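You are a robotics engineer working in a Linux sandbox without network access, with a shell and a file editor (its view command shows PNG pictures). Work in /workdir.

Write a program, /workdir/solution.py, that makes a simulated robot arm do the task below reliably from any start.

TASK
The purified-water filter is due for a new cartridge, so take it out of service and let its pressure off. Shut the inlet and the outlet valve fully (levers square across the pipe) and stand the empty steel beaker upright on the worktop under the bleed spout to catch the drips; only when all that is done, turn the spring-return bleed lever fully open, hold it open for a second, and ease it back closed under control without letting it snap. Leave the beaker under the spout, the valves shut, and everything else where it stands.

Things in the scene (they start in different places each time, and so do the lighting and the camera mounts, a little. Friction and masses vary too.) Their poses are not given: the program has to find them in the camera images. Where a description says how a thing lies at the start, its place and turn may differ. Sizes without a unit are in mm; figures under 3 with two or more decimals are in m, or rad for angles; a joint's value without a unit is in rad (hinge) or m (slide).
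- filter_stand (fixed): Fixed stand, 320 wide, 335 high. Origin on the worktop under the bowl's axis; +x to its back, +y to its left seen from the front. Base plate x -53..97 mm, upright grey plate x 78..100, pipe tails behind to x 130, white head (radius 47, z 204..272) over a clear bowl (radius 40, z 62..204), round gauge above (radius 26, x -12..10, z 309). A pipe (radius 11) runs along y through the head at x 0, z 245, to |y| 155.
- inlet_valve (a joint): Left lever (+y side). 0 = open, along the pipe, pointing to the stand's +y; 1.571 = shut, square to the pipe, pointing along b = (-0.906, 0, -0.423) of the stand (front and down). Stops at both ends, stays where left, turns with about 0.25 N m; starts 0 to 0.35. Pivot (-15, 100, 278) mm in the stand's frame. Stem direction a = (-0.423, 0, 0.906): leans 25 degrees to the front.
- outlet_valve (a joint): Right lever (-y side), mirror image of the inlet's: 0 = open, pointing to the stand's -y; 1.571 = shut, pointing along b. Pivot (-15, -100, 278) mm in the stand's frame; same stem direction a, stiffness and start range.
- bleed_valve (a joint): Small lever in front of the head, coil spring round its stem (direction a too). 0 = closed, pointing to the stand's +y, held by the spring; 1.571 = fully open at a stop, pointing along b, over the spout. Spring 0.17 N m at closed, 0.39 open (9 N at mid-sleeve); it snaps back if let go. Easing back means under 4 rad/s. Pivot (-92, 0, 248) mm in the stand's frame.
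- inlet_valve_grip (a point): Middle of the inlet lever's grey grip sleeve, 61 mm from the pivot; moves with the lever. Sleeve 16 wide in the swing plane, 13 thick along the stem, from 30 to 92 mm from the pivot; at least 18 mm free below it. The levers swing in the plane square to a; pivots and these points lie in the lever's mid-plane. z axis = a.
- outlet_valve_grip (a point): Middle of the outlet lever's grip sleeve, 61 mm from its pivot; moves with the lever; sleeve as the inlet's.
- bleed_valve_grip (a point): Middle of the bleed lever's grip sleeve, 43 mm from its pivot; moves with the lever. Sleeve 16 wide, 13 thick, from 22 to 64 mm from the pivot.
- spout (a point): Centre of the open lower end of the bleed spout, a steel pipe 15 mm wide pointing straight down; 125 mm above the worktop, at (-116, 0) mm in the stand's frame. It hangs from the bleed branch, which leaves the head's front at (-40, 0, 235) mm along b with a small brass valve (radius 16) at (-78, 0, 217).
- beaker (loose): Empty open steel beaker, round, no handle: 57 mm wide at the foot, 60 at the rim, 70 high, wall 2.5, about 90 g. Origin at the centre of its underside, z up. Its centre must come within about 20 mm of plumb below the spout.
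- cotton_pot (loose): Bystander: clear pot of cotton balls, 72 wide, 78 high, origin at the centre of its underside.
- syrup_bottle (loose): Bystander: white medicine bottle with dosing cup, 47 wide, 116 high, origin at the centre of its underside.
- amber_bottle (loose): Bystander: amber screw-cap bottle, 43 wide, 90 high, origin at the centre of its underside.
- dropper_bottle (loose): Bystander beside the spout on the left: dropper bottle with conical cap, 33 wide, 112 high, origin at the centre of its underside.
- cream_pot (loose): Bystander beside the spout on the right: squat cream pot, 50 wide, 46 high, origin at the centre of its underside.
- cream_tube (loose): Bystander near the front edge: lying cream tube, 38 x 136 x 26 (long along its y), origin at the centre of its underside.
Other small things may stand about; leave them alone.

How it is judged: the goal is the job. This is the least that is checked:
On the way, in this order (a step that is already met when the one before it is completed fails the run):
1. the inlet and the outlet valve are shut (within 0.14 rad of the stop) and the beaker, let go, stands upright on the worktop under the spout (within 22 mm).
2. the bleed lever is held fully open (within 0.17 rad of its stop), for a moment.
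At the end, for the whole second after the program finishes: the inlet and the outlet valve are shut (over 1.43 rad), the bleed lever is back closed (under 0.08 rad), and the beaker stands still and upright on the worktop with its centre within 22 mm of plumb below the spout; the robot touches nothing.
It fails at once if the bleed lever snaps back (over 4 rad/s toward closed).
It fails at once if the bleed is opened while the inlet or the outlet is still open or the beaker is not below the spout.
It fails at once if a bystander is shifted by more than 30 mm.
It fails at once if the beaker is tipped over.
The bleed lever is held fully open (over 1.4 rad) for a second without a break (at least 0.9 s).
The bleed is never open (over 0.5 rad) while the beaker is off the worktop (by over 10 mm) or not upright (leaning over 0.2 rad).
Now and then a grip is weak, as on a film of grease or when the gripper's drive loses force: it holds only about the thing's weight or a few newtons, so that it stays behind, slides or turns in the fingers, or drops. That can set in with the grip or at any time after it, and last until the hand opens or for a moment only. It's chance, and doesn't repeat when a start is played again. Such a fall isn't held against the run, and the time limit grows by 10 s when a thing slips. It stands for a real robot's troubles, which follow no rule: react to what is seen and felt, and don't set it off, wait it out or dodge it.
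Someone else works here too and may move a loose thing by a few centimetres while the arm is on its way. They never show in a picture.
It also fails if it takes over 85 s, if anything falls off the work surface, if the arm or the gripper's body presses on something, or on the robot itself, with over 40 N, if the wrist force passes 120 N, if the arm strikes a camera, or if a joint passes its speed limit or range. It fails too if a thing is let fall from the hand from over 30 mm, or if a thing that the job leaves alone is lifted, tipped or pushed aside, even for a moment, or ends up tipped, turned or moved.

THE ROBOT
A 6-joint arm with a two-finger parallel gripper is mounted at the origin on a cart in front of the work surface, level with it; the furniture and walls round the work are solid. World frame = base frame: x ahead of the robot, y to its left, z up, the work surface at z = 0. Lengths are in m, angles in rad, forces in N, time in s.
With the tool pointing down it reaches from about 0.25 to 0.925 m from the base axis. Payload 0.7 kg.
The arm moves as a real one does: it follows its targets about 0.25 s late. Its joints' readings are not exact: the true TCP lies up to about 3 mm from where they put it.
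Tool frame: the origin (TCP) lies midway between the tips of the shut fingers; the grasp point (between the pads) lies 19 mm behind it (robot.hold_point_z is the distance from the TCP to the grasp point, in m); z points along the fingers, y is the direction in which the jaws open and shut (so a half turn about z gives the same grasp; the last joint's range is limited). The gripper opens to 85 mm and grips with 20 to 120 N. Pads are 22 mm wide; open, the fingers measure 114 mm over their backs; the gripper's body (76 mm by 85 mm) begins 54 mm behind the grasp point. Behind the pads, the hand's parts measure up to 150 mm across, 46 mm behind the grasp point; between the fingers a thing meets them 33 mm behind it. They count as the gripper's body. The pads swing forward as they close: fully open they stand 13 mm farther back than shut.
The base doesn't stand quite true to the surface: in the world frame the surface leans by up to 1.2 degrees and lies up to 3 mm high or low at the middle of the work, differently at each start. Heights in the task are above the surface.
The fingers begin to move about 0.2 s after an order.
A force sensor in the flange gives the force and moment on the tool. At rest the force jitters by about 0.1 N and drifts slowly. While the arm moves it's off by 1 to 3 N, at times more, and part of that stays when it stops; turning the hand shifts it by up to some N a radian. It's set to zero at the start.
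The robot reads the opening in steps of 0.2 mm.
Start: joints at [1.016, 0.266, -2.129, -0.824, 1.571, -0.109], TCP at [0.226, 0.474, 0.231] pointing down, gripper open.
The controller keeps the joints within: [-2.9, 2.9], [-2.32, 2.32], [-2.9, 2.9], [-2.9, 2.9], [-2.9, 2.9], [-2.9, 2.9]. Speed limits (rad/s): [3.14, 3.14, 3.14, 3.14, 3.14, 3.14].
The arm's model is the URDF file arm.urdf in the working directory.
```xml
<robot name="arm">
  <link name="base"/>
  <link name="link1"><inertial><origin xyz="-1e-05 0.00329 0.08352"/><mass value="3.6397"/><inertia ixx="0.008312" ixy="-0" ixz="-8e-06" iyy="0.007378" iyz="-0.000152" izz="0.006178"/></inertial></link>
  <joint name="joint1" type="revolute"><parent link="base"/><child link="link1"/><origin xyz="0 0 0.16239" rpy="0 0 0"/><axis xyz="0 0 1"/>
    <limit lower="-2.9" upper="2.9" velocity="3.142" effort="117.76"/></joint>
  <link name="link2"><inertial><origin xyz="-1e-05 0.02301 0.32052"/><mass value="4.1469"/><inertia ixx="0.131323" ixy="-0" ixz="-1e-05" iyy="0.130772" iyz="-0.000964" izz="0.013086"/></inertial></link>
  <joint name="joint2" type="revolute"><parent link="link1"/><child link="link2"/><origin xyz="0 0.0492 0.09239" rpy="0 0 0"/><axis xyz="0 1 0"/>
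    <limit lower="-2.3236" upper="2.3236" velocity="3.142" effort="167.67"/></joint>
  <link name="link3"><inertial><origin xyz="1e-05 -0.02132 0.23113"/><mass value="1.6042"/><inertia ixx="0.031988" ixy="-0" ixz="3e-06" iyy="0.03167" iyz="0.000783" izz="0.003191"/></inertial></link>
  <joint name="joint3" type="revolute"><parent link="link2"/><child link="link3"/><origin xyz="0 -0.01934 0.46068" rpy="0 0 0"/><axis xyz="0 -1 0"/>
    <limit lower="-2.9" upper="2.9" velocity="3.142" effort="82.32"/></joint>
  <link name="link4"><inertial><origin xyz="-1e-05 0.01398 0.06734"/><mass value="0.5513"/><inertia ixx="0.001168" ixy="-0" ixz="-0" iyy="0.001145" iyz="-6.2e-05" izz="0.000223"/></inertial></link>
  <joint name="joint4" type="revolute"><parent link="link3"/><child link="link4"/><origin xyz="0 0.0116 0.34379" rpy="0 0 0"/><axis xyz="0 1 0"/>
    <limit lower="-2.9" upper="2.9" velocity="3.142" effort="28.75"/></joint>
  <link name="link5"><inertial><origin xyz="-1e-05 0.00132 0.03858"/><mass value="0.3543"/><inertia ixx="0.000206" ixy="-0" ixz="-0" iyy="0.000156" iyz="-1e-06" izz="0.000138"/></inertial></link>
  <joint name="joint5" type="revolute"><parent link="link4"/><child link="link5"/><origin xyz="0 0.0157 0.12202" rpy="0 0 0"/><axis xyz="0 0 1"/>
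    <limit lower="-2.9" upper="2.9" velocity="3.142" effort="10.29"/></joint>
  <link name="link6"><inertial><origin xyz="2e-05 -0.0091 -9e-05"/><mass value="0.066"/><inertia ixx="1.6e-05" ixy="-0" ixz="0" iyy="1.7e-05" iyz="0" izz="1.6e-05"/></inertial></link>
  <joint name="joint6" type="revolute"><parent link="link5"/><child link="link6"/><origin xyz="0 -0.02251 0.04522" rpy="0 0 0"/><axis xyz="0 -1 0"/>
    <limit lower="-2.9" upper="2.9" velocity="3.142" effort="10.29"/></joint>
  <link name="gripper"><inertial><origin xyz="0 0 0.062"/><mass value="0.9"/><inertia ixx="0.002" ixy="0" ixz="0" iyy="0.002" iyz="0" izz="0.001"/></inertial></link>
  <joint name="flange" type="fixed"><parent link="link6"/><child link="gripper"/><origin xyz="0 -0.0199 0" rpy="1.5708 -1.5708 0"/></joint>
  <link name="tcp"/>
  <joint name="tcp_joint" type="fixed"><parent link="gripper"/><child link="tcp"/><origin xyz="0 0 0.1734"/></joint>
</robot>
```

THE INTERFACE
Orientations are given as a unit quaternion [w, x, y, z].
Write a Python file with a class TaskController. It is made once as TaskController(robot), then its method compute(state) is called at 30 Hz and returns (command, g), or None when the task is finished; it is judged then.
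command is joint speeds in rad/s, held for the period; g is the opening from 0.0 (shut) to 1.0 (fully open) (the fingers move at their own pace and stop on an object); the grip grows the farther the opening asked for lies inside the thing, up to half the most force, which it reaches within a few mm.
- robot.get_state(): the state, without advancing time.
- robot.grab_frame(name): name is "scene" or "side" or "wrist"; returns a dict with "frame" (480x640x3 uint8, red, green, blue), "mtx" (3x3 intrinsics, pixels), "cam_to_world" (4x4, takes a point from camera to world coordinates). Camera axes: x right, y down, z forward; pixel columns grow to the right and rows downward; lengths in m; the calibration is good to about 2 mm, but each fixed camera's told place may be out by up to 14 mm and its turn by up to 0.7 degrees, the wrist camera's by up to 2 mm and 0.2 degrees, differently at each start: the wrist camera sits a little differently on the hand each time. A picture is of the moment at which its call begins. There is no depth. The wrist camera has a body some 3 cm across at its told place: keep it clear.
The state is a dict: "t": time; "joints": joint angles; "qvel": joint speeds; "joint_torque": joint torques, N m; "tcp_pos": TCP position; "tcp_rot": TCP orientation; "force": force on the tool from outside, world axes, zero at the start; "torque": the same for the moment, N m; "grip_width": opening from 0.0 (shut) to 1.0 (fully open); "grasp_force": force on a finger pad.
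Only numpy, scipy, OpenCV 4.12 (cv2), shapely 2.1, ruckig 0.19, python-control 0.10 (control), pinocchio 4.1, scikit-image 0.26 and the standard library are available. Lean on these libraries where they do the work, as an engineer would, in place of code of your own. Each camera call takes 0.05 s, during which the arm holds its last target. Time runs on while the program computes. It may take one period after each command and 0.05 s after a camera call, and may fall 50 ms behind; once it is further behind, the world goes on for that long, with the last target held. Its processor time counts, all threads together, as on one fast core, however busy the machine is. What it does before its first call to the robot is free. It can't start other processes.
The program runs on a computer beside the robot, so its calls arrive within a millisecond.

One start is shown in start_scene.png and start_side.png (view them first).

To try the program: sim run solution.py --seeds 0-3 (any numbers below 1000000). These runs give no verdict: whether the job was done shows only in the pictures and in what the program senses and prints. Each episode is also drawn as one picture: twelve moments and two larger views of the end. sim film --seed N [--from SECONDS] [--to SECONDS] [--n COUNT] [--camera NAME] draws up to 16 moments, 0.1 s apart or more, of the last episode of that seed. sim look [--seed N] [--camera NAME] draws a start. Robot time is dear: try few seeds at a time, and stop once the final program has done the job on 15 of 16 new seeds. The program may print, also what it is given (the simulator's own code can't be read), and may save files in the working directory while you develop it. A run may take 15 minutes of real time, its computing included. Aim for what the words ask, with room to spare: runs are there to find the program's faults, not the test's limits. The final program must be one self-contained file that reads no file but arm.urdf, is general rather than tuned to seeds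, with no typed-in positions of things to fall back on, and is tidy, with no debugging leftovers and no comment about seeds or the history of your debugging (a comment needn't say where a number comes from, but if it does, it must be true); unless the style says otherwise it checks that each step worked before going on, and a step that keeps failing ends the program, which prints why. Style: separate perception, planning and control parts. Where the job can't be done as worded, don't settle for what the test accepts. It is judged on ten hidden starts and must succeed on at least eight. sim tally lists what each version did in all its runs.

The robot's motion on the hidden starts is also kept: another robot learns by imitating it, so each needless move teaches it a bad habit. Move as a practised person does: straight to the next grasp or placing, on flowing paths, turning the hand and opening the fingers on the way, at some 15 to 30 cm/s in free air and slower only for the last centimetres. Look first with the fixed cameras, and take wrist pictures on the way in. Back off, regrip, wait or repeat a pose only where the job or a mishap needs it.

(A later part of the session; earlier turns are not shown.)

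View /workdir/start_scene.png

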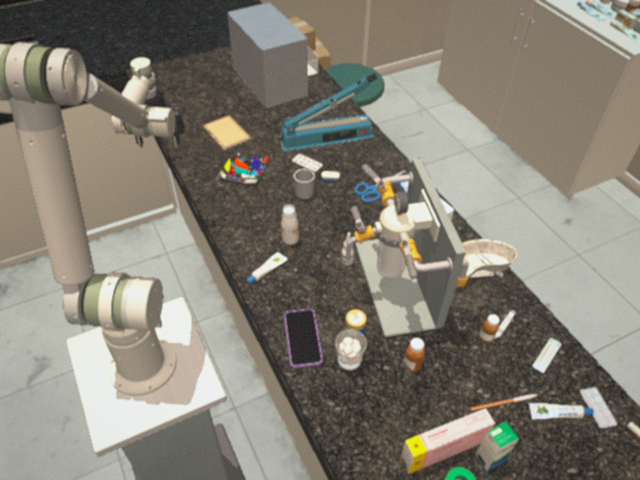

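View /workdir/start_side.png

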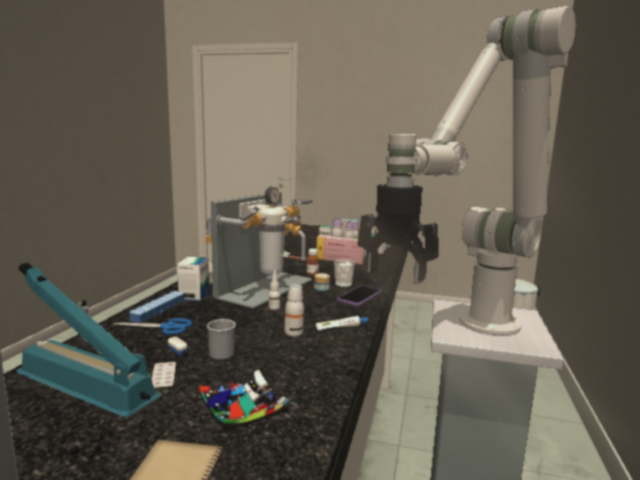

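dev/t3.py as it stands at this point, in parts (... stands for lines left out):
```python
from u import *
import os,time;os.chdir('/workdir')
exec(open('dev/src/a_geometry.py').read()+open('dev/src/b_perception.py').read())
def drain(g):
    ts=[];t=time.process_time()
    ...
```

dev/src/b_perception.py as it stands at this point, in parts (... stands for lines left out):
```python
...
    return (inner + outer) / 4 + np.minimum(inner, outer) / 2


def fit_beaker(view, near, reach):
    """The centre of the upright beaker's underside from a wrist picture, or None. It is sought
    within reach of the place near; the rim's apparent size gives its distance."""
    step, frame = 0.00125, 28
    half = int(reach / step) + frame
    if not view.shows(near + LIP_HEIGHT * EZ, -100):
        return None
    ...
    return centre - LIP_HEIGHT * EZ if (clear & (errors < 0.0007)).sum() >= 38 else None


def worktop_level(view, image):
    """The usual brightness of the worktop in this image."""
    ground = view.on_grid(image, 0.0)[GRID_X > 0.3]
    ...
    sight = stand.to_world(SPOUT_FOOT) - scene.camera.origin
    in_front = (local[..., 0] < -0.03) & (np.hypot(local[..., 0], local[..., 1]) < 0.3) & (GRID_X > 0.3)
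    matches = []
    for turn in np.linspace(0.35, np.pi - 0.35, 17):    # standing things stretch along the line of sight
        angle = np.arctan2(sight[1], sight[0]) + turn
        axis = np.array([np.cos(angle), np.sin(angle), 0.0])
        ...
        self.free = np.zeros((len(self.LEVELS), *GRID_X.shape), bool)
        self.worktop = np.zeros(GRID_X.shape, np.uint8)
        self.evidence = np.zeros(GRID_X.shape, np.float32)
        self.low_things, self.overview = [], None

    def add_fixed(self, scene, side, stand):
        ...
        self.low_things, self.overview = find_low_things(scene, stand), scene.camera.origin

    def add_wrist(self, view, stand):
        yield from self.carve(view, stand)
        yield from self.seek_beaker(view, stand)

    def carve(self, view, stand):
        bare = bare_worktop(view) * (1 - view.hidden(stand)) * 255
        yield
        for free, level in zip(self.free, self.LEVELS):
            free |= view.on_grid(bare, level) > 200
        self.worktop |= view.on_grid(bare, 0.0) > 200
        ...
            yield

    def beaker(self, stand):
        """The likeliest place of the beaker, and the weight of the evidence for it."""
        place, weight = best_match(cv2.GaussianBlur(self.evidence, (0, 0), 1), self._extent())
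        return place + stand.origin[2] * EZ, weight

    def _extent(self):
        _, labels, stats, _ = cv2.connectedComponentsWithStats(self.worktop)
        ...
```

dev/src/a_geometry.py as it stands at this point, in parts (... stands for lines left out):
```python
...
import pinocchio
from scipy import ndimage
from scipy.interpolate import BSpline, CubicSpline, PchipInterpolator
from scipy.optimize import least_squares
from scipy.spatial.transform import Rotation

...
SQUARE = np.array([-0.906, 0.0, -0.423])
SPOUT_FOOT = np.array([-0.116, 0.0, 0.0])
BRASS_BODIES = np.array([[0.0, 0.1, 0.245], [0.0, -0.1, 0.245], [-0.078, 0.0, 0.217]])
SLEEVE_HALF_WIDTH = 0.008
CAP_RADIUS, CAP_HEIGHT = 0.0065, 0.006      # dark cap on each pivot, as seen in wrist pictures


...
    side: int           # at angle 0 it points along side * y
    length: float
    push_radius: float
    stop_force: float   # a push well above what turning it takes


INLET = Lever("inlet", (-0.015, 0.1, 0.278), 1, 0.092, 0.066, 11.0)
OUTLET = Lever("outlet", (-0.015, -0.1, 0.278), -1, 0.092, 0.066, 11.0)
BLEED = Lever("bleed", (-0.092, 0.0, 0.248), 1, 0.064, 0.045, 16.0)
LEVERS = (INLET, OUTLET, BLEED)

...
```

```bash
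cd /workdir/dev; python3 - <<'E'
p='src/b_perception.py';s=open(p).read()
s=s.replace("np.linspace(0.35, np.pi - 0.35, 17)","np.linspace(0.6, np.pi - 0.6, 15)")
s=s.replace('''        yield from self.carve(view, stand)
        yield from self.seek_beaker(view, stand)
''','''        yield from self.carve(view, stand)
        axis = view.camera.rotation[:, 2]
        ahead = view.camera.origin + axis * (stand.origin[2] + LIP_HEIGHT - view.camera.origin[2]) / axis[2]
        place = fit_beaker(view, ahead - LIP_HEIGHT * EZ, 0.22, step=0.0016)
        if place is not None and abs(place[2] - stand.origin[2]) < 0.02:
            self.sighted = place
''')
s=s.replace("self.low_things, self.overview = [], None","self.low_things, self.overview, self.sighted = [], None, None")
s=s.replace('''        """The likeliest place of the beaker, and the weight of the evidence for it."""
        place, weight = best_match(cv2.GaussianBlur(self.evidence, (0, 0), 1), self._extent())
        return place + stand.origin[2] * EZ, weight
''','''        """Where the wrist camera last saw the beaker, or else where the fixed cameras put it."""
        if self.sighted is not None:
            return self.sighted
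        place, weight = best_match(cv2.GaussianBlur(self.evidence, (0, 0), 1), self._extent())
        if weight < 0.08:
            raise JobFailed("the beaker is not to be seen")
        return place + stand.origin[2] * EZ
''')
s=s.replace("def fit_beaker(view, near, reach):","def fit_beaker(view, near, reach, step=0.00125):").replace("    step, frame = 0.00125, 28\n","    frame = int(0.035 / step)\n")
s=s.replace('''def worktop_level(''','''def read_lever(view, stand, lever):
    """The lever's angle, from the two long edges of its sleeve in a wrist picture."""
    angles = np.linspace(-0.2, SWING + 0.2, 100)
    along, across = lever.direction(angles)[:, None], lever.direction(angles + np.pi / 2)[:, None]
    middle = lever.pivot + np.linspace(lever.length - 0.036, lever.length - 0.006, 20)[:, None] * along
    strength = 0.0
    for side in (1, -1):
        inside, outside = (view.sample(view.log_grey, stand.to_world(middle + side * offset * across))
                           for offset in (SLEEVE_HALF_WIDTH - 0.002, SLEEVE_HALF_WIDTH + 0.002))
        strength += np.sqrt(np.abs(np.median(inside - outside, axis=1)))
    return angles[strength.argmax()]


def worktop_level(''')
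open(p,'w').write(s)
p='src/a_geometry.py';s=open(p).read()
s=s.replace('''    stop_force: float   # a push well above what turning it takes
''','''    push_speed: float
    stop_force: float   # a push well above what turning it takes

    def direction(self, angle):
        angle = np.asarray(angle)[..., None]
        return np.cos(angle) * self.side * EY + np.sin(angle) * SQUARE
''').replace("0.066, 11.0","0.066, 0.10, 11.0").replace("0.045, 16.0","0.045, 0.06, 16.0").replace("SLEEVE_HALF_WIDTH = 0.008\n","SWING = 1.571\nSLEEVE_HALF_WIDTH = 0.008\n")
open(p,'w').write(s)
E
cat > src/c_planning.py <<'E'
# ======================================================================================
# Planning
# ======================================================================================

POSE_SCALE = np.array([1.0, 1.0, 1.0, 0.15, 0.15])      # turns count as travel at this radius
FREE_SPEED, CARRY_SPEED, NEAR_SPEED, TOUCH_SPEED = 0.28, 0.22, 0.07, 0.018
ACCELERATION, JOINT_SPEED = 0.6, 1.5
OPEN, RELEASE, GRIP, SHUT = 1.0, 0.92, BEAKER_OPENING - 0.14, 0.0
LEVER_PITCH = np.arctan2(STEM[2], -STEM[0])
PUSH_DEPTH = 0.010          # of the fingertips below a lever's mid-plane
BEHIND = -0.2               # lever angle at which the fingertips come down
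OVERTRAVEL = 0.008          # how far past its expected place a stop or the worktop is felt for
LEAD = 0.014                # spacing of the fixed nodes at the ends of a route


def arc_lengths(poses):
    return np.r_[0.0, np.cumsum(np.linalg.norm(np.diff(poses * POSE_SCALE, axis=0), axis=1))]


def rounded(*corners):
    """Dense poses along a smooth curve from the first corner to the last, near the others."""
    degree = min(3, len(corners) - 1)
    knots = np.r_[np.zeros(degree), np.linspace(0, 1, len(corners) - degree + 1), np.ones(degree)]
    return BSpline(knots, np.array(corners), degree)(np.linspace(0, 1, 25 * len(corners)))


class Path:
    """Poses and openings in time, from rest to rest, within the limits on speed and acceleration.
    It is made of legs (poses, top speed, opening) that flow into one another."""

    def __init__(self, arm, *legs):
        poses = np.vstack([leg[0] for leg in legs])
        tops, openings = (np.concatenate([np.broadcast_to(leg[i], len(leg[0])) for leg in legs]) for i in (1, 2))
        known = arc_lengths(poses) + 1e-9 * np.arange(len(poses))
        lengths, step = np.linspace(0, known[-1], int(known[-1] / 0.001) + 4, retstep=True)
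        self.poses = vectors(*(np.interp(lengths, known, column) for column in poses.T))
        self.openings = np.interp(lengths, known, openings)
        self.remaining = known[-1] - lengths

        bend = np.linalg.norm(ndimage.gaussian_filter1d(
            np.gradient(self.poses * POSE_SCALE, step, axis=0), 3, axis=0, order=1, mode="nearest"), axis=1) / step
        turn = np.abs(np.gradient(arm.joints(self.poses), step, axis=0)).max(1)
        caps = np.minimum.reduce([np.interp(lengths, known, tops), np.sqrt(ACCELERATION / (bend + 1e-6)),
                                  JOINT_SPEED / (turn + 1e-6)]) ** 2
        caps[[0, -1]] = 0.0
        gain = 2 * ACCELERATION * lengths
        speeds = np.sqrt(np.minimum(np.minimum.accumulate(caps - gain) + gain,
                                    np.minimum.accumulate((caps + gain)[::-1])[::-1] - gain).clip(0))
        self.times = np.r_[0.0, np.cumsum(2 * step / (speeds[1:] + speeds[:-1]))]
        self.pose_at = PchipInterpolator(self.times, self.poses)
        self.duration = self.times[-1]

    def index_at(self, clock):
        return min(np.searchsorted(self.times, clock), len(self.times) - 1)


def pushing_poses(stand, lever, angles, height=0.0):
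    """Where the shut fingertips lie against the sleeve of a lever at these angles."""
    angles = np.asarray(angles, float)
    stand_off = SLEEVE_HALF_WIDTH + FINGERTIP_HALF[0] * abs(np.cos(angles)) + FINGERTIP_HALF[1] * abs(np.sin(angles))
    tips = stand.to_world(lever.pivot + lever.push_radius * lever.direction(angles) + (height - PUSH_DEPTH) * STEM
                          - stand_off[..., None] * lever.direction(angles + np.pi / 2))
    return vectors(*tips.T, stand.yaw, LEVER_PITCH)


def pushed_angle(stand, lever, pose):
    """The angle of a lever that lies against the fingertips."""
    angles = np.linspace(-0.5, SWING + 0.4, 250)
    return angles[np.linalg.norm(pushing_poses(stand, lever, angles)[:, :3] - pose[:3], axis=1).argmin()]


def swing_legs(stand, lever):
    """Down behind a lever, round to its stop, and on a little to feel for the stop."""
    slow_from, end = SWING - 0.003 / lever.push_radius, SWING + OVERTRAVEL / lever.push_radius
    dip = [pushing_poses(stand, lever, angle, height)
           for angle, height in ((BEHIND, 2 * LEAD), (BEHIND, LEAD), (BEHIND, 0.0), (0.0, 0.0))]
    return [(rounded(*dip), NEAR_SPEED, SHUT),
            (pushing_poses(stand, lever, np.linspace(0.0, slow_from, 80)), lever.push_speed, SHUT),
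            (pushing_poses(stand, lever, np.linspace(slow_from, end, 10)), TOUCH_SPEED, SHUT)]


def over_lever(stand, lever):
    """The two poses from which the fingertips come down behind a lever."""
    return [pushing_poses(stand, lever, BEHIND, height) for height in (3 * LEAD, 2 * LEAD)]


def off_lever(stand, lever):
    """Poses that take the fingertips up from a lever at its stop."""
    return [pushing_poses(stand, lever, SWING - back, height)
            for back, height in ((0.0, 0.0), (0.06, LEAD), (0.08, 2 * LEAD))]


def valve_path(arm, stand, lever, start, leaving):
    """From the start pose over the top of the stand to a valve lever, and round with it."""
    stem = stand.rotation @ STEM
    target = over_lever(stand, lever)[-1]
    if leaving:
        corners = [start, moved(start, 0.03 * stem), moved(start, 0.085 * stem)]
    else:
        corners = [start, 0.55 * start + 0.45 * target]
        corners[1][2] = target[2] + 0.06
    way = rounded(*corners, moved(target, 0.06 * stem), target)
    return Path(arm, (way, FREE_SPEED, SHUT), *swing_legs(stand, lever))


def ease_back_path(arm, stand, angle):
    """Back with the open bleed lever until it rests, and up off it."""
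    back = pushing_poses(stand, BLEED, np.linspace(angle, 0.0, 80))
    away = [pushing_poses(stand, BLEED, *at)
            for at in ((0.0, 0.0), (BEHIND, 0.0), (BEHIND, 0.02), (BEHIND, 0.04), (0.3, 0.065))]
    return Path(arm, (back, 0.8 * BLEED.push_speed, SHUT), (rounded(*away), 2 * NEAR_SPEED, SHUT))


def grip_poses(place, yaw, pitch):
    """The hand round the beaker standing at place: pads high on its wall, so that the rim keeps
    clear of the palm, and a little short of its axis, so that the hand keeps clear of the spout."""
    poses = vectors(*place, yaw, pitch)
    heading = vectors(np.cos(poses[..., 3]), np.sin(poses[..., 3]), 0.0)
    to_tips = 0.0187 + pad_setback(BEAKER_OPENING)
    poses[..., :3] += 0.057 * EZ - 0.005 * heading + to_tips * tool_axes(poses)[..., 2, :]
    return poses


def backed_off(poses, distance):
    """Poses drawn back from the beaker, a little more steeply than the fingers point."""
    direction = tool_axes(poses + (0, 0, 0, 0, 0.15))[..., 2, :]
    return poses - distance * np.concatenate([direction, np.zeros_like(poses[..., 3:])], axis=-1)


def raised(poses, height):
    return poses + (0, 0, height, 0, 0)


def beaker_spheres(pitch):
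    """Spheres in the tool frame that cover the held beaker."""
    pose = grip_poses(np.zeros(3), 0.0, pitch)
    angles, heights = np.meshgrid(np.linspace(0, 2 * np.pi, 10, endpoint=False), (0.007, 0.035, 0.063))
    centres = vectors(0.023 * np.cos(angles), 0.023 * np.sin(angles), heights).reshape(-1, 3)
    return np.c_[(centres - pose[:3]) @ tool_axes(pose).T, np.full(len(centres), 0.009)]


class Obstacles:
    """Signed distance to the stand and to the things on the worktop, on a grid."""
    LAYERS, RANGE = 80, 7       # distances are exact up to RANGE cells

    def __init__(self, heights, stand):
        self.heights, self.stand = heights, stand
        self.distance = np.full((self.LAYERS, *heights.shape), self.RANGE * CELL, np.float32)

    def build(self):
        layers = int(self.heights.max() / CELL) + 1
        heights = self.heights.astype(np.float32)
        squares = np.full((layers + self.RANGE, *heights.shape), self.RANGE ** 2, np.float32)
        for layer in range(layers):
            free = (heights <= layer * CELL).astype(np.uint8)
            square = (cv2.distanceTransform(free, cv2.DIST_L2, 5).clip(0.5, 99) - 0.5) ** 2
            for above in range(self.RANGE):
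                np.minimum(squares[layer + above], square + np.float32(above ** 2), out=squares[layer + above])
            depth = np.minimum(cv2.distanceTransform(1 - free, cv2.DIST_L2, 5) * CELL, heights - layer * CELL)
            self.distance[layer] = np.sqrt(squares[layer]) * CELL - depth.clip(0)
            yield
        self.distance[layers:len(squares)] = np.sqrt(squares[layers:]) * CELL
        for low, high in STAND_BOXES:
            for block, points in self._blocks(low, high, 0.0):
                excess = np.abs(points - (low + high) / 2) - (high - low) / 2
                np.minimum(block, np.linalg.norm(excess.clip(0), axis=-1) + excess.max(-1).clip(None, 0), out=block)
                yield
        for start, end, radius in STAND_CAPSULES:
            start, end = np.array(start), np.array(end)
            for block, points in self._blocks(start, end, radius):
                np.minimum(block, segment_distance(points, start, end) - radius, out=block)
                yield

    def _blocks(self, corner, opposite, radius):
        """Slabs of the grid near a part of the stand, and their points in the stand's frame."""
        corners = self.stand.to_world(np.stack(np.meshgrid(*zip(corner, opposite)), -1).reshape(-1, 3))
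        cells, pad = (corners - GRID_ORIGIN) / CELL, self.RANGE + radius / CELL
        low = (cells.min(0) - pad).clip(0).astype(int)
        high = np.minimum(cells.max(0) + pad + 1, self.distance.shape[::-1]).astype(int)
        for first in range(low[2], high[2], 8):
            block = np.s_[first:min(first + 8, high[2]), low[1]:high[1], low[0]:high[0]]
            z, y, x = np.ogrid[block]
            yield self.distance[block], self.stand.to_local(GRID_ORIGIN + CELL * vectors(x, y, z))

    def at(self, points):
        cells = np.moveaxis((points - GRID_ORIGIN) / CELL, -1, 0)[::-1]
        return ndimage.map_coordinates(self.distance, cells, order=1, mode="nearest")

    def room_to_stand(self, place):
        """Whether the beaker can be put down here."""
        return self.at(np.array([[place[0], place[1], 0.008]]))[0] > BEAKER_RADIUS


@dataclass
class Grasp:
    pitch: float
    pick_yaw: float
    place_yaw: float


class Planner:
    """Chooses how to hold the beaker and finds smooth routes for the hand between the obstacles."""
    MARGIN, LEAST_GAP = 0.018, 0.004
    FLAT_THINGS = 0.008         # the survey does not show things lower than this
    NODES = 18

    def __init__(self, arm, obstacles):
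        self.arm, self.obstacles, self.stand = arm, obstacles, obstacles.stand
        self.goal = self.stand.to_world(SPOUT_FOOT)

    def gaps(self, poses, spheres, beaker=None, floor=True):
        """All distances that have to stay positive, for each pose; joint limits count as distances."""
        q = self.arm.joints(poses)
        hand = spheres[..., :3] @ tool_axes(poses) + poses[..., None, :3]
        links, radii, to_forearm = self.arm.spheres(poses, q)
        gaps = [self.obstacles.at(hand) - spheres[..., 3], to_forearm,
                self.obstacles.at(self._surface_points(links, radii)) - 0.016,
                links[..., 2] - radii - self.FLAT_THINGS,
                0.08 * (self.arm.limits - np.abs(q) - 0.05), 0.08 * (-q[..., 2:3] - 0.3)]
        if floor:
            gaps.append(hand[..., 2] - spheres[..., 3] - self.stand.origin[2] - self.FLAT_THINGS + 0.002)
        if beaker is not None:
            side = np.linalg.norm(hand[..., :2] - beaker[:2], axis=-1) - BEAKER_RADIUS
            gaps.append(np.maximum(side, hand[..., 2] - beaker[2] - BEAKER_HEIGHT) - spheres[..., 3] + 0.006)
        return np.concatenate(gaps, axis=-1)

    @staticmethod
    def _surface_points(centres, radii):
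        """The links are thicker than the grid's range, so smaller spheres line their undersides
        and fronts."""
        sides = np.array([-EZ, EX, EY, -EY])
        points = centres[..., None, :] + (radii - 0.015)[:, None, None] * sides
        return points.reshape(*centres.shape[:-2], -1, 3)

    def _crowding(self, gaps):
        return (self.MARGIN - gaps).clip(0)

    def route(self, head, tail, spheres, beaker=None):
        """Dense poses through the fixed nodes head and tail, and the least gap on the way.
        spheres has one set for each free node, or one for all."""
        head, tail, count = np.array(head), np.array(tail), self.NODES
        spheres = np.broadcast_to(spheres, (count, *spheres.shape[-2:]))
        identity = np.eye(len(head) + count + len(tail))
        roughness = np.vstack([np.diff(identity, 2, axis=0), 0.4 * np.diff(identity, axis=0)])
        stiffness = roughness.T @ roughness
        free = slice(len(head), len(head) + count)
        smoothing = np.kron(stiffness[free, free], np.diag(POSE_SCALE ** 2))

        def assess(nodes):
            gaps = self.gaps(nodes, spheres, beaker)
            whole = np.vstack([head, nodes, tail]) * POSE_SCALE
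            return ((roughness @ whole) ** 2).sum() + (self._crowding(gaps) ** 2).sum(), gaps, whole

        share = np.linspace(0, 1, count + 2)[1:-1, None]
        straight, bulge = head[-1] + share * (tail[0] - head[-1]), np.sin(np.pi * share) ** 0.7
        guesses = []
        for step in [(x, 0, z, 0, 0) for x in (0, -0.05, -0.1, -0.16, 0.07) for z in (0, 0.05, 0.12, 0.2)]:
            guesses.append((assess(straight + bulge * step)[0], step))
            yield

        best = (None, -np.inf)
        for _, step in sorted(guesses)[:3]:
            nodes, damping = straight + bulge * step, 0.05
            cost, gaps, whole = assess(nodes)
            for _ in range(22):
                nudges = 0.001 * np.diag(1 / POSE_SCALE)
                slopes = (self.gaps(nodes + nudges[:, None], spheres, beaker) - gaps) / nudges.diagonal()[:, None, None]
                slopes = slopes.transpose(1, 0, 2) * (gaps < self.MARGIN)[:, None]
                descent = (slopes @ self._crowding(gaps)[..., None])[..., 0] - (stiffness @ whole)[free] * POSE_SCALE
                normal = smoothing + block_diag(*(slopes @ slopes.transpose(0, 2, 1)))
                yield
                for _ in range(4):
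                    damped = normal + damping * np.diag(np.tile(POSE_SCALE ** 2, count))
                    trial = nodes + np.linalg.solve(damped, descent.ravel()).reshape(count, 5)
                    outcome = assess(trial)
                    if outcome[0] < cost:
                        break
                    damping *= 6
                else:
                    break
                settled = outcome[0] > 0.997 * cost
                nodes, (cost, gaps, whole), damping = trial, outcome, damping / 3
                if settled:
                    break
            curve = CubicSpline(np.arange(len(whole)), whole / POSE_SCALE, bc_type="natural")
            gap = min(self.gaps(curve(np.arange(free.start, free.stop) + part), spheres, beaker, floor=False).min()
                      for part in (-0.33, 0.0, 0.33))
            if gap > best[1]:
                best = (curve(np.linspace(0, len(whole) - 1, 12 * len(whole))), gap)
            if gap > 2 * self.LEAST_GAP:
                break
        return best

    def _hands(self, openings):
        return np.array([hand_spheres(opening) for opening in openings])

    def grasps(self, start, beaker):
        """Ways to pick the beaker up and put it under the spout, the roomiest and shortest first."""
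        yaws = np.radians(np.arange(-130, 156, 5))
        options = []
        for pitch in np.radians([34, 39, 43]):
            held = np.vstack([hand_spheres(BEAKER_OPENING), beaker_spheres(pitch)])
            costs = []
            for place, opening in ((beaker, OPEN), (self.goal, RELEASE)):
                poses = grip_poses(place, yaws, pitch)
                gaps = np.hstack([self.gaps(poses, hand_spheres(opening), floor=False),
                                  self.gaps(backed_off(poses, 3 * LEAD), hand_spheres(opening), floor=False),
                                  self.gaps(raised(poses, 0.025), held, floor=False)])
                least, bent_wrist = gaps.min(1), (np.abs(self.arm.joints(poses)[:, 3]) - 2.2).clip(0)
                costs.append(np.where(least > 0, 2 * (self._crowding(least) / 0.01) ** 2 + 2 * bent_wrist ** 2
                                      + 0.2 * (self._crowding(gaps) ** 2).sum(1) / 0.01 ** 2, np.inf))
                yield
            pick, place = yaws[:, None], yaws[None]
            # The wrist cannot point straight away from the base while it is low and close in.
            crosses = (pick - np.arctan2(beaker[1], beaker[0])) * (place - np.arctan2(self.goal[1], self.goal[0])) < 0
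            options.append((pitch, costs[0][:, None] + costs[1] + 0.5 * abs(pick - start[3]) + 0.8 * abs(place - pick)
                            + 0.5 * abs(place - self.stand.yaw) + 2.0 * crosses))
        costs, ranked = np.array([cost for _, cost in options]), []
        while len(ranked) < 5 and np.isfinite(costs.min()):
            k, i, j = np.unravel_index(costs.argmin(), costs.shape)
            ranked.append(Grasp(options[k][0], yaws[i], yaws[j]))
            costs[:, max(i - 4, 0):i + 5, max(j - 4, 0):j + 5] = np.inf
        return ranked

    def fetch(self, head, opening, beaker):
        """A grasp that can be carried through, and the path to it from the nodes head."""
        for grasp in (yield from self.grasps(head[0], beaker)):
            pose = grip_poses(beaker, grasp.pick_yaw, grasp.pitch)
            if (yield from self.carry(pose, grasp)) is None:
                continue
            openings = np.interp(np.arange(self.NODES), (1, 6), (opening, OPEN))
            tail = [backed_off(pose, n * LEAD) for n in (3, 2, 1, 0)]
            poses, gap = yield from self.route(head, tail, self._hands(openings), beaker)
            if gap > self.LEAST_GAP:
                left = arc_lengths(poses[::-1])[::-1]
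                opened = np.interp(np.arange(len(poses)) / 12 - len(head), (1, 5), (opening, OPEN))
                return grasp, Path(self.arm, (poses, np.interp(left, (0.02, 0.12), (NEAR_SPEED, FREE_SPEED)), opened))
        raise JobFailed("there is no room to take the beaker and bring it under the spout")

    def carry(self, pose, grasp):
        """The path from the grip pose to the worktop under the spout, or None."""
        end = grip_poses(self.goal, grasp.place_yaw, grasp.pitch)
        held = np.vstack([hand_spheres(BEAKER_OPENING), beaker_spheres(grasp.pitch)])
        poses, gap = yield from self.route([raised(pose, h) for h in (0.0, 0.009, 0.018)],
                                           [raised(end, h) for h in (0.018, 0.010, 0.004)], held)
        if gap < self.LEAST_GAP:
            return None
        done = arc_lengths(poses)
        speeds = np.interp(np.minimum(done, done[-1] - done), (0.018, 0.05), (0.8 * NEAR_SPEED, CARRY_SPEED))
        return Path(self.arm, (poses, speeds, GRIP), (rounded(poses[-1], raised(end, -OVERTRAVEL)), TOUCH_SPEED, GRIP))

    def to_bleed(self, pose, beaker):
        """From the released beaker up to the bleed lever, and round with it."""
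        head = [backed_off(pose, n * LEAD) for n in range(4)]
        openings = np.interp(np.arange(self.NODES), (5, 12), (RELEASE, SHUT))
        poses, gap = yield from self.route(head, over_lever(self.stand, BLEED), self._hands(openings), beaker)
        if gap < self.LEAST_GAP:
            raise JobFailed("there is no room to reach the bleed lever")
        opened = np.interp(np.arange(len(poses)) / 12 - len(head), (4, 9), (RELEASE, SHUT))
        speeds = np.interp(arc_lengths(poses), (0.02, 0.06), (1.5 * NEAR_SPEED, FREE_SPEED))
        return Path(self.arm, (poses, speeds, opened), *swing_legs(self.stand, BLEED))


E
sed -i 's/^from scipy.optimize/from scipy.linalg import block_diag\nfrom scipy.optimize/' src/a_geometry.py
cat > t6.py <<'E'
from t3 import *
exec(open('dev/src/c_planning.py').read())
import sys
def run(g):
    t0=t=time.process_time();mx=0
    while True:
        try: next(g)
        except StopIteration as e: return e.value,round(time.process_time()-t0,2),round(mx,3)
        mx=max(mx,time.process_time()-t);t=time.process_time()
arm=Arm()
def layout(rng):
    st=Frame(pinocchio.rpy.rpyToMatrix(0,0,rng.uniform(-.36,.36)),np.array([rng.uniform(.565,.67),rng.uniform(-.15,.16),0]))
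    H=np.zeros(GRID_X.shape);th=[]
    def put(c,r,h,m=.006): H[np.hypot(GRID_X-c[0],GRID_Y-c[1])<r+m]=h;th.append((c,r))
    put(st.to_world(SPOUT_FOOT+[rng.uniform(-.01,.02),rng.uniform(.1,.12),0]),.0165,.12);put(st.to_world(SPOUT_FOOT+[rng.uniform(-.01,.02),-rng.uniform(.105,.12),0]),.025,.05,.003)
    a=rng.uniform(-.4,.4);c=np.array([rng.uniform(.37,.4),rng.uniform(0,.14),0])
    for s in np.linspace(-.055,.055,9): put(c+s*np.array([np.cos(a),np.sin(a),0]),.019,.03,.003)
    H[(GRID_X>.42)&(GRID_X<.66)&(GRID_Y<-.44)&(GRID_Y>-.52)]=.16;H[(GRID_X>.4)&(GRID_X<.55)&(GRID_Y>.51)&(GRID_Y<.62)]=.1
    sl=[((.33,.54),(.15,.36)),((.46,.64),(.3,.47)),((.33,.54),(-.33,-.13)),((.5,.65),(-.36,-.18))]
    for k,(r,h) in zip(rng.permutation(4),((.036,.11),(.0235,.125),(.0215,.12),(.03,0))):
        for _ in range(500):
            c=np.array([rng.uniform(*sl[k][0]),rng.uniform(*sl[k][1]),0]);l=st.to_local(c)
            if all(np.linalg.norm(c-p)>r+q+.025 for p,q in th) and not(abs(l[1])<.16+r+.025 and l[0]>-.053-r-.025) and np.linalg.norm(l-SPOUT_FOOT)>.15: break
        else: return layout(rng)
        if h: put(c,r,h)
    return st,H,c
def draw(H,st,paths,b):
    im=top(H).copy();px=lambda p:(int((.70-p[1])/CELL*3),int((.9-p[0])/CELL*3))
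    cv2.polylines(im,[np.array([px(st.to_world(p)) for p in ((-.053,-.16,0),(-.053,.16,0),(.1,.16,0),(.1,-.16,0))])],True,(200,200,200))
    cv2.circle(im,px(b),18,(255,255,255));cv2.circle(im,px(st.to_world(SPOUT_FOOT)),4,(255,255,255))
    for P,c in zip(paths,((0,255,0),(0,0,255),(255,0,255))):
        cv2.polylines(im,[np.array([px(p) for p in P.poses])],False,c)
    for p in paths[1].poses[np.linspace(0,len(paths[1].poses)-1,6).astype(int)]: cv2.line(im,px(p),px(p[:3]-.21*tool_axes(p)[2]),(0,160,255))
    return im[100:400,100:740]
if __name__=='__main__':
  ims=[]
  for s in range(int(sys.argv[1]),int(sys.argv[2])):
    st,H,b=layout(np.random.default_rng(s));O=Obstacles(H,st);_,t0,m0=run(O.build());P=Planner(arm,O)
    try:
        (g,p1),t1,m1=run(P.fetch(off_lever(st,OUTLET),SHUT,b));p2,t2,_=run(P.carry(p1.poses[-1],g));p3,t3,_=run(P.to_bleed(grip_poses(P.goal,g.place_yaw,g.pitch),P.goal))
    except JobFailed as e: print(s,b,st.origin,round(st.yaw,2),e,len(run(P.grasps(np.zeros(5),b))[0]));continue
    held=np.vstack([hand_spheres(BEAKER_OPENING),beaker_spheres(g.pitch)])
    print(s,b[:2],np.degrees([g.pitch,g.pick_yaw,g.place_yaw]).round(),'cpu',t0,m0,t1,m1,t2,t3,'dur',np.round([p.duration for p in(p1,p2,p3)],1),'lift',round(p2.poses[:,2].max()-p2.poses[0,2],3),'gap',P.gaps(p2.poses,held,floor=False).min().round(3),'q4',np.round([arm.joints(p.poses)[:,3].min() for p in (p1,p2,p3)],2))
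    ims.append(draw(H,st,(p1,p2,p3),b))
  ims+=[ims[0]*0]*18
  cv2.imwrite('dev/m.png',np.vstack([np.hstack(ims[i*3:i*3+3]) for i in range(6)]))
E
OPENBLAS_NUM_THREADS=1 python3 t6.py 0 40
```

View /workdir/dev/m.png

```text
0 [0.4246 0.3172] [39. 80. 80.] cpu 0.15 0.025 0.17 0.01 0.07 0.05 dur [3.6 4.2 4.6] lift 0.065 gap 0.012 q4 [-2.52 -2.52 -1.69]
1 [0.4889 0.4649] [39. 70. 70.] cpu 0.12 0.024 0.15 0.01 0.06 0.05 dur [3.9 4.7 4.5] lift 0.072 gap 0.011 q4 [-2.46 -2.61 -1.67]
2 [0.5223 0.3869] [ 39. -10.  65.] cpu 0.11 0.006 0.19 0.009 0.12 0.05 dur [2.9 3.9 4.5] lift 0.135 gap 0.01 q4 [-2.25 -2.63 -2.41]
3 [0.5853 0.3498] [  43. -105.  -30.] cpu 0.13 0.012 0.16 0.009 0.07 0.05 dur [3.1 4.1 4.3] lift 0.137 gap 0.01 q4 [-1.68 -2.7  -2.69]
4 [ 0.3673 -0.2082] [39. 65. 65.] cpu 0.12 0.007 0.13 0.009 0.05 0.04 dur [2.8 3.3 4.3] lift 0.05 gap 0.014 q4 [-1.6  -2.31 -2.29]
5 [0.6183 0.3109] [  39. -110.   80.] cpu 0.11 0.006 0.16 0.013 0.07 0.05 dur [3.6 5.2 4.5] lift 0.128 gap 0.011 q4 [-1.54 -2.61 -1.69]
6 [0.5729 0.3208] [ 43. 155.  75.] cpu 0.1 0.005 0.17 0.012 0.08 0.05 dur [3.8 4.6 4.5] lift 0.142 gap 0.008 q4 [-1.53 -1.4  -1.82]
7 [0.4607 0.3577] [39. 80. 80.] cpu 0.1 0.005 0.16 0.014 0.07 0.05 dur [3.  3.4 4.5] lift 0.056 gap 0.011 q4 [-2.39 -2.52 -1.93]
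8 [0.5214 0.1815] [39. 55. 55.] cpu 0.11 0.006 0.15 0.011 0.06 0.05 dur [2.8 2.9 4.4] lift 0.038 gap 0.014 q4 [-2.61 -2.61 -2.11]
9 [ 0.3928 -0.1819] [39. 55. 55.] cpu 0.12 0.008 0.12 0.008 0.04 0.05 dur [2.4 2.7 4.3] lift 0.039 gap 0.014 q4 [-1.58 -2.34 -2.33]
10 [ 0.3593 -0.1487] [34. 65. 65.] cpu 0.12 0.009 0.12 0.008 0.04 0.06 dur [2.6 2.9 4.4] lift 0.04 gap 0.014 q4 [-1.63 -2.29 -2.27]
11 [0.5015 0.2653] [ 39. -20.  55.] cpu 0.12 0.006 0.26 0.009 0.18 0.05 dur [2.7 3.3 4.5] lift 0.046 gap 0.002 q4 [-2.47 -2.63 -2.48]
12 [0.4157 0.1961] [39. 80. 65.] cpu 0.11 0.007 0.14 0.008 0.06 0.05 dur [3.1 3.2 4.5] lift 0.048 gap 0.014 q4 [-2.38 -2.38 -1.96]
13 [0.6065 0.3846] [ 39. -35.  50.] cpu 0.12 0.016 0.17 0.013 0.09 0.05 dur [3.2 4.  4.3] lift 0.109 gap 0.014 q4 [-2.1  -2.62 -2.49]
14 [0.6348 0.3508] [ 39. -45.  55.] cpu 0.12 0.009 0.16 0.009 0.07 0.05 dur [3.3 4.3 4.3] lift 0.093 gap 0.009 q4 [-1.69 -2.61 -2.44]
15 [ 0.4059 -0.2124] [39. 40. 40.] cpu 0.1 0.005 0.13 0.009 0.04 0.05 dur [2.4 2.6 4.3] lift 0.039 gap 0.014 q4 [-1.84 -2.43 -2.41]
16 [0.5286 0.2313] [39. 70. 70.] cpu 0.1 0.005 0.14 0.009 0.05 0.05 dur [3.3 3.8 4.5] lift 0.071 gap 0.013 q4 [-2.3  -2.3  -1.72]
17 [ 0.3646 -0.2376  0.    ] [0.5819 0.0229 0.    ] 0.25 there is no room to take the beaker and bring it under the spout 0
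18 [ 0.6181 -0.3587  0.    ] [ 0.6403 -0.0629  0.    ] -0.07 there is no room to take the beaker and bring it under the spout 0
19 [ 0.3401 -0.3121] [39. 40. 40.] cpu 0.1 0.005 0.12 0.008 0.04 0.04 dur [2.6 3.2 4.3] lift 0.041 gap 0.014 q4 [-1.7  -2.4  -2.39]
20 [ 0.5495 -0.344 ] [39.  5. 55.] cpu 0.1 0.006 0.12 0.009 0.04 0.04 dur [2.2 3.2 4.4] lift 0.072 gap 0.011 q4 [-2.31 -2.31 -2.02]
21 [0.5781 0.3749] [43. 55. 55.] cpu 0.11 0.01 0.16 0.009 0.07 0.04 dur [3.1 3.9 4.3] lift 0.138 gap 0.01 q4 [-2.61 -2.6  -2.32]
22 [ 0.5629 -0.3443] [43. 15. 40.] cpu 0.11 0.011 0.14 0.009 0.05 0.05 dur [2.3 3.1 4.3] lift 0.07 gap 0.009 q4 [-2.02 -2.33 -2.32]
23 [ 0.6409 -0.3577  0.    ] [ 0.6324 -0.1101  0.    ] 0.14 there is no room to take the beaker and bring it under the spout 0
24 [0.4094 0.187 ] [34. 80. 70.] cpu 0.1 0.005 0.13 0.008 0.05 0.05 dur [2.9 3.  4.6] lift 0.049 gap 0.01 q4 [-2.42 -2.42 -2.  ]
25 [ 0.5564 -0.3352] [34. 15. 50.] cpu 0.11 0.006 0.14 0.01 0.05 0.07 dur [2.4 3.3 4.6] lift 0.072 gap 0.012 q4 [-2.22 -2.46 -2.33]
26 [ 0.3526 -0.3176] [39. 40. 40.] cpu 0.1 0.005 0.13 0.009 0.04 0.04 dur [2.4 2.8 4.3] lift 0.044 gap 0.014 q4 [-1.53 -2.29 -2.27]
27 [0.5096 0.1969] [39. 70. 70.] cpu 0.11 0.011 0.16 0.011 0.06 0.05 dur [3.2 3.7 4.4] lift 0.079 gap 0.013 q4 [-2.32 -2.32 -1.69]
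28 [0.4999 0.4025] [ 34. 110.  90.] cpu 0.12 0.015 0.16 0.009 0.07 0.05 dur [3.4 3.8 4.6] lift 0.087 gap 0.01 q4 [-2.32 -1.64 -1.77]
29 [0.5282 0.2176] [ 39. -35.  55.] cpu 0.12 0.015 0.15 0.008 0.07 0.04 dur [2.7 3.3 4.5] lift 0.041 gap 0.013 q4 [-2.29 -2.63 -2.43]
30 [ 0.3793 -0.2661] [39. 40. 40.] cpu 0.11 0.006 0.13 0.012 0.05 0.05 dur [2.4 2.7 4.3] lift 0.055 gap 0.014 q4 [-1.79 -2.38 -2.36]
31 [0.3341 0.3269 0.    ] [0.5721 0.0585 0.    ] 0.29 there is no room to take the beaker and bring it under the spout 0
32 [0.3385 0.199 ] [ 34. 105.  65.] cpu 0.11 0.007 0.13 0.008 0.05 0.04 dur [3.1 3.1 4.6] lift 0.048 gap 0.012 q4 [-1.67 -1.83 -2.22]
33 [ 0.5789 -0.2822] [ 39. -85.  65.] cpu 0.1 0.005 0.13 0.009 0.05 0.05 dur [2.8 4.5 4.5] lift 0.072 gap 0.011 q4 [-2.12 -2.63 -2.44]
34 [0.5298 0.4573 0.    ] [ 0.6566 -0.0747  0.    ] -0.36 there is no room to take the beaker and bring it under the spout 0
35 [0.3535 0.2919] [ 39. -25.  60.] cpu 0.11 0.006 0.67 0.01 0.15 0.04 dur [2.7 3.3 4.5] lift 0.048 gap -0.001 q4 [-2.39 -2.63 -2.6 ]
36 [0.3865 0.3099] [ 39. -30. -30.] cpu 0.11 0.006 0.13 0.009 0.05 0.04 dur [2.7 2.6 4.3] lift 0.038 gap 0.014 q4 [-2.14 -2.66 -2.65]
37 [0.5194 0.3034] [ 34. 150.  85.] cpu 0.11 0.006 0.19 0.013 0.1 0.05 dur [3.9 4.6 4.6] lift 0.144 gap 0.011 q4 [-1.31 -0.52 -1.62]
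38 [ 0.4396 -0.2052  0.    ] [0.5912 0.0733 0.    ] -0.01 there is no room to take the beaker and bring it under the spout 0
39 [0.5092 0.2083] [39. 70. 70.] cpu 0.1 0.005 0.14 0.009 0.06 0.05 dur [3.1 3.5 4.5] lift 0.068 gap 0.013 q4 [-2.34 -2.34 -1.74]
```

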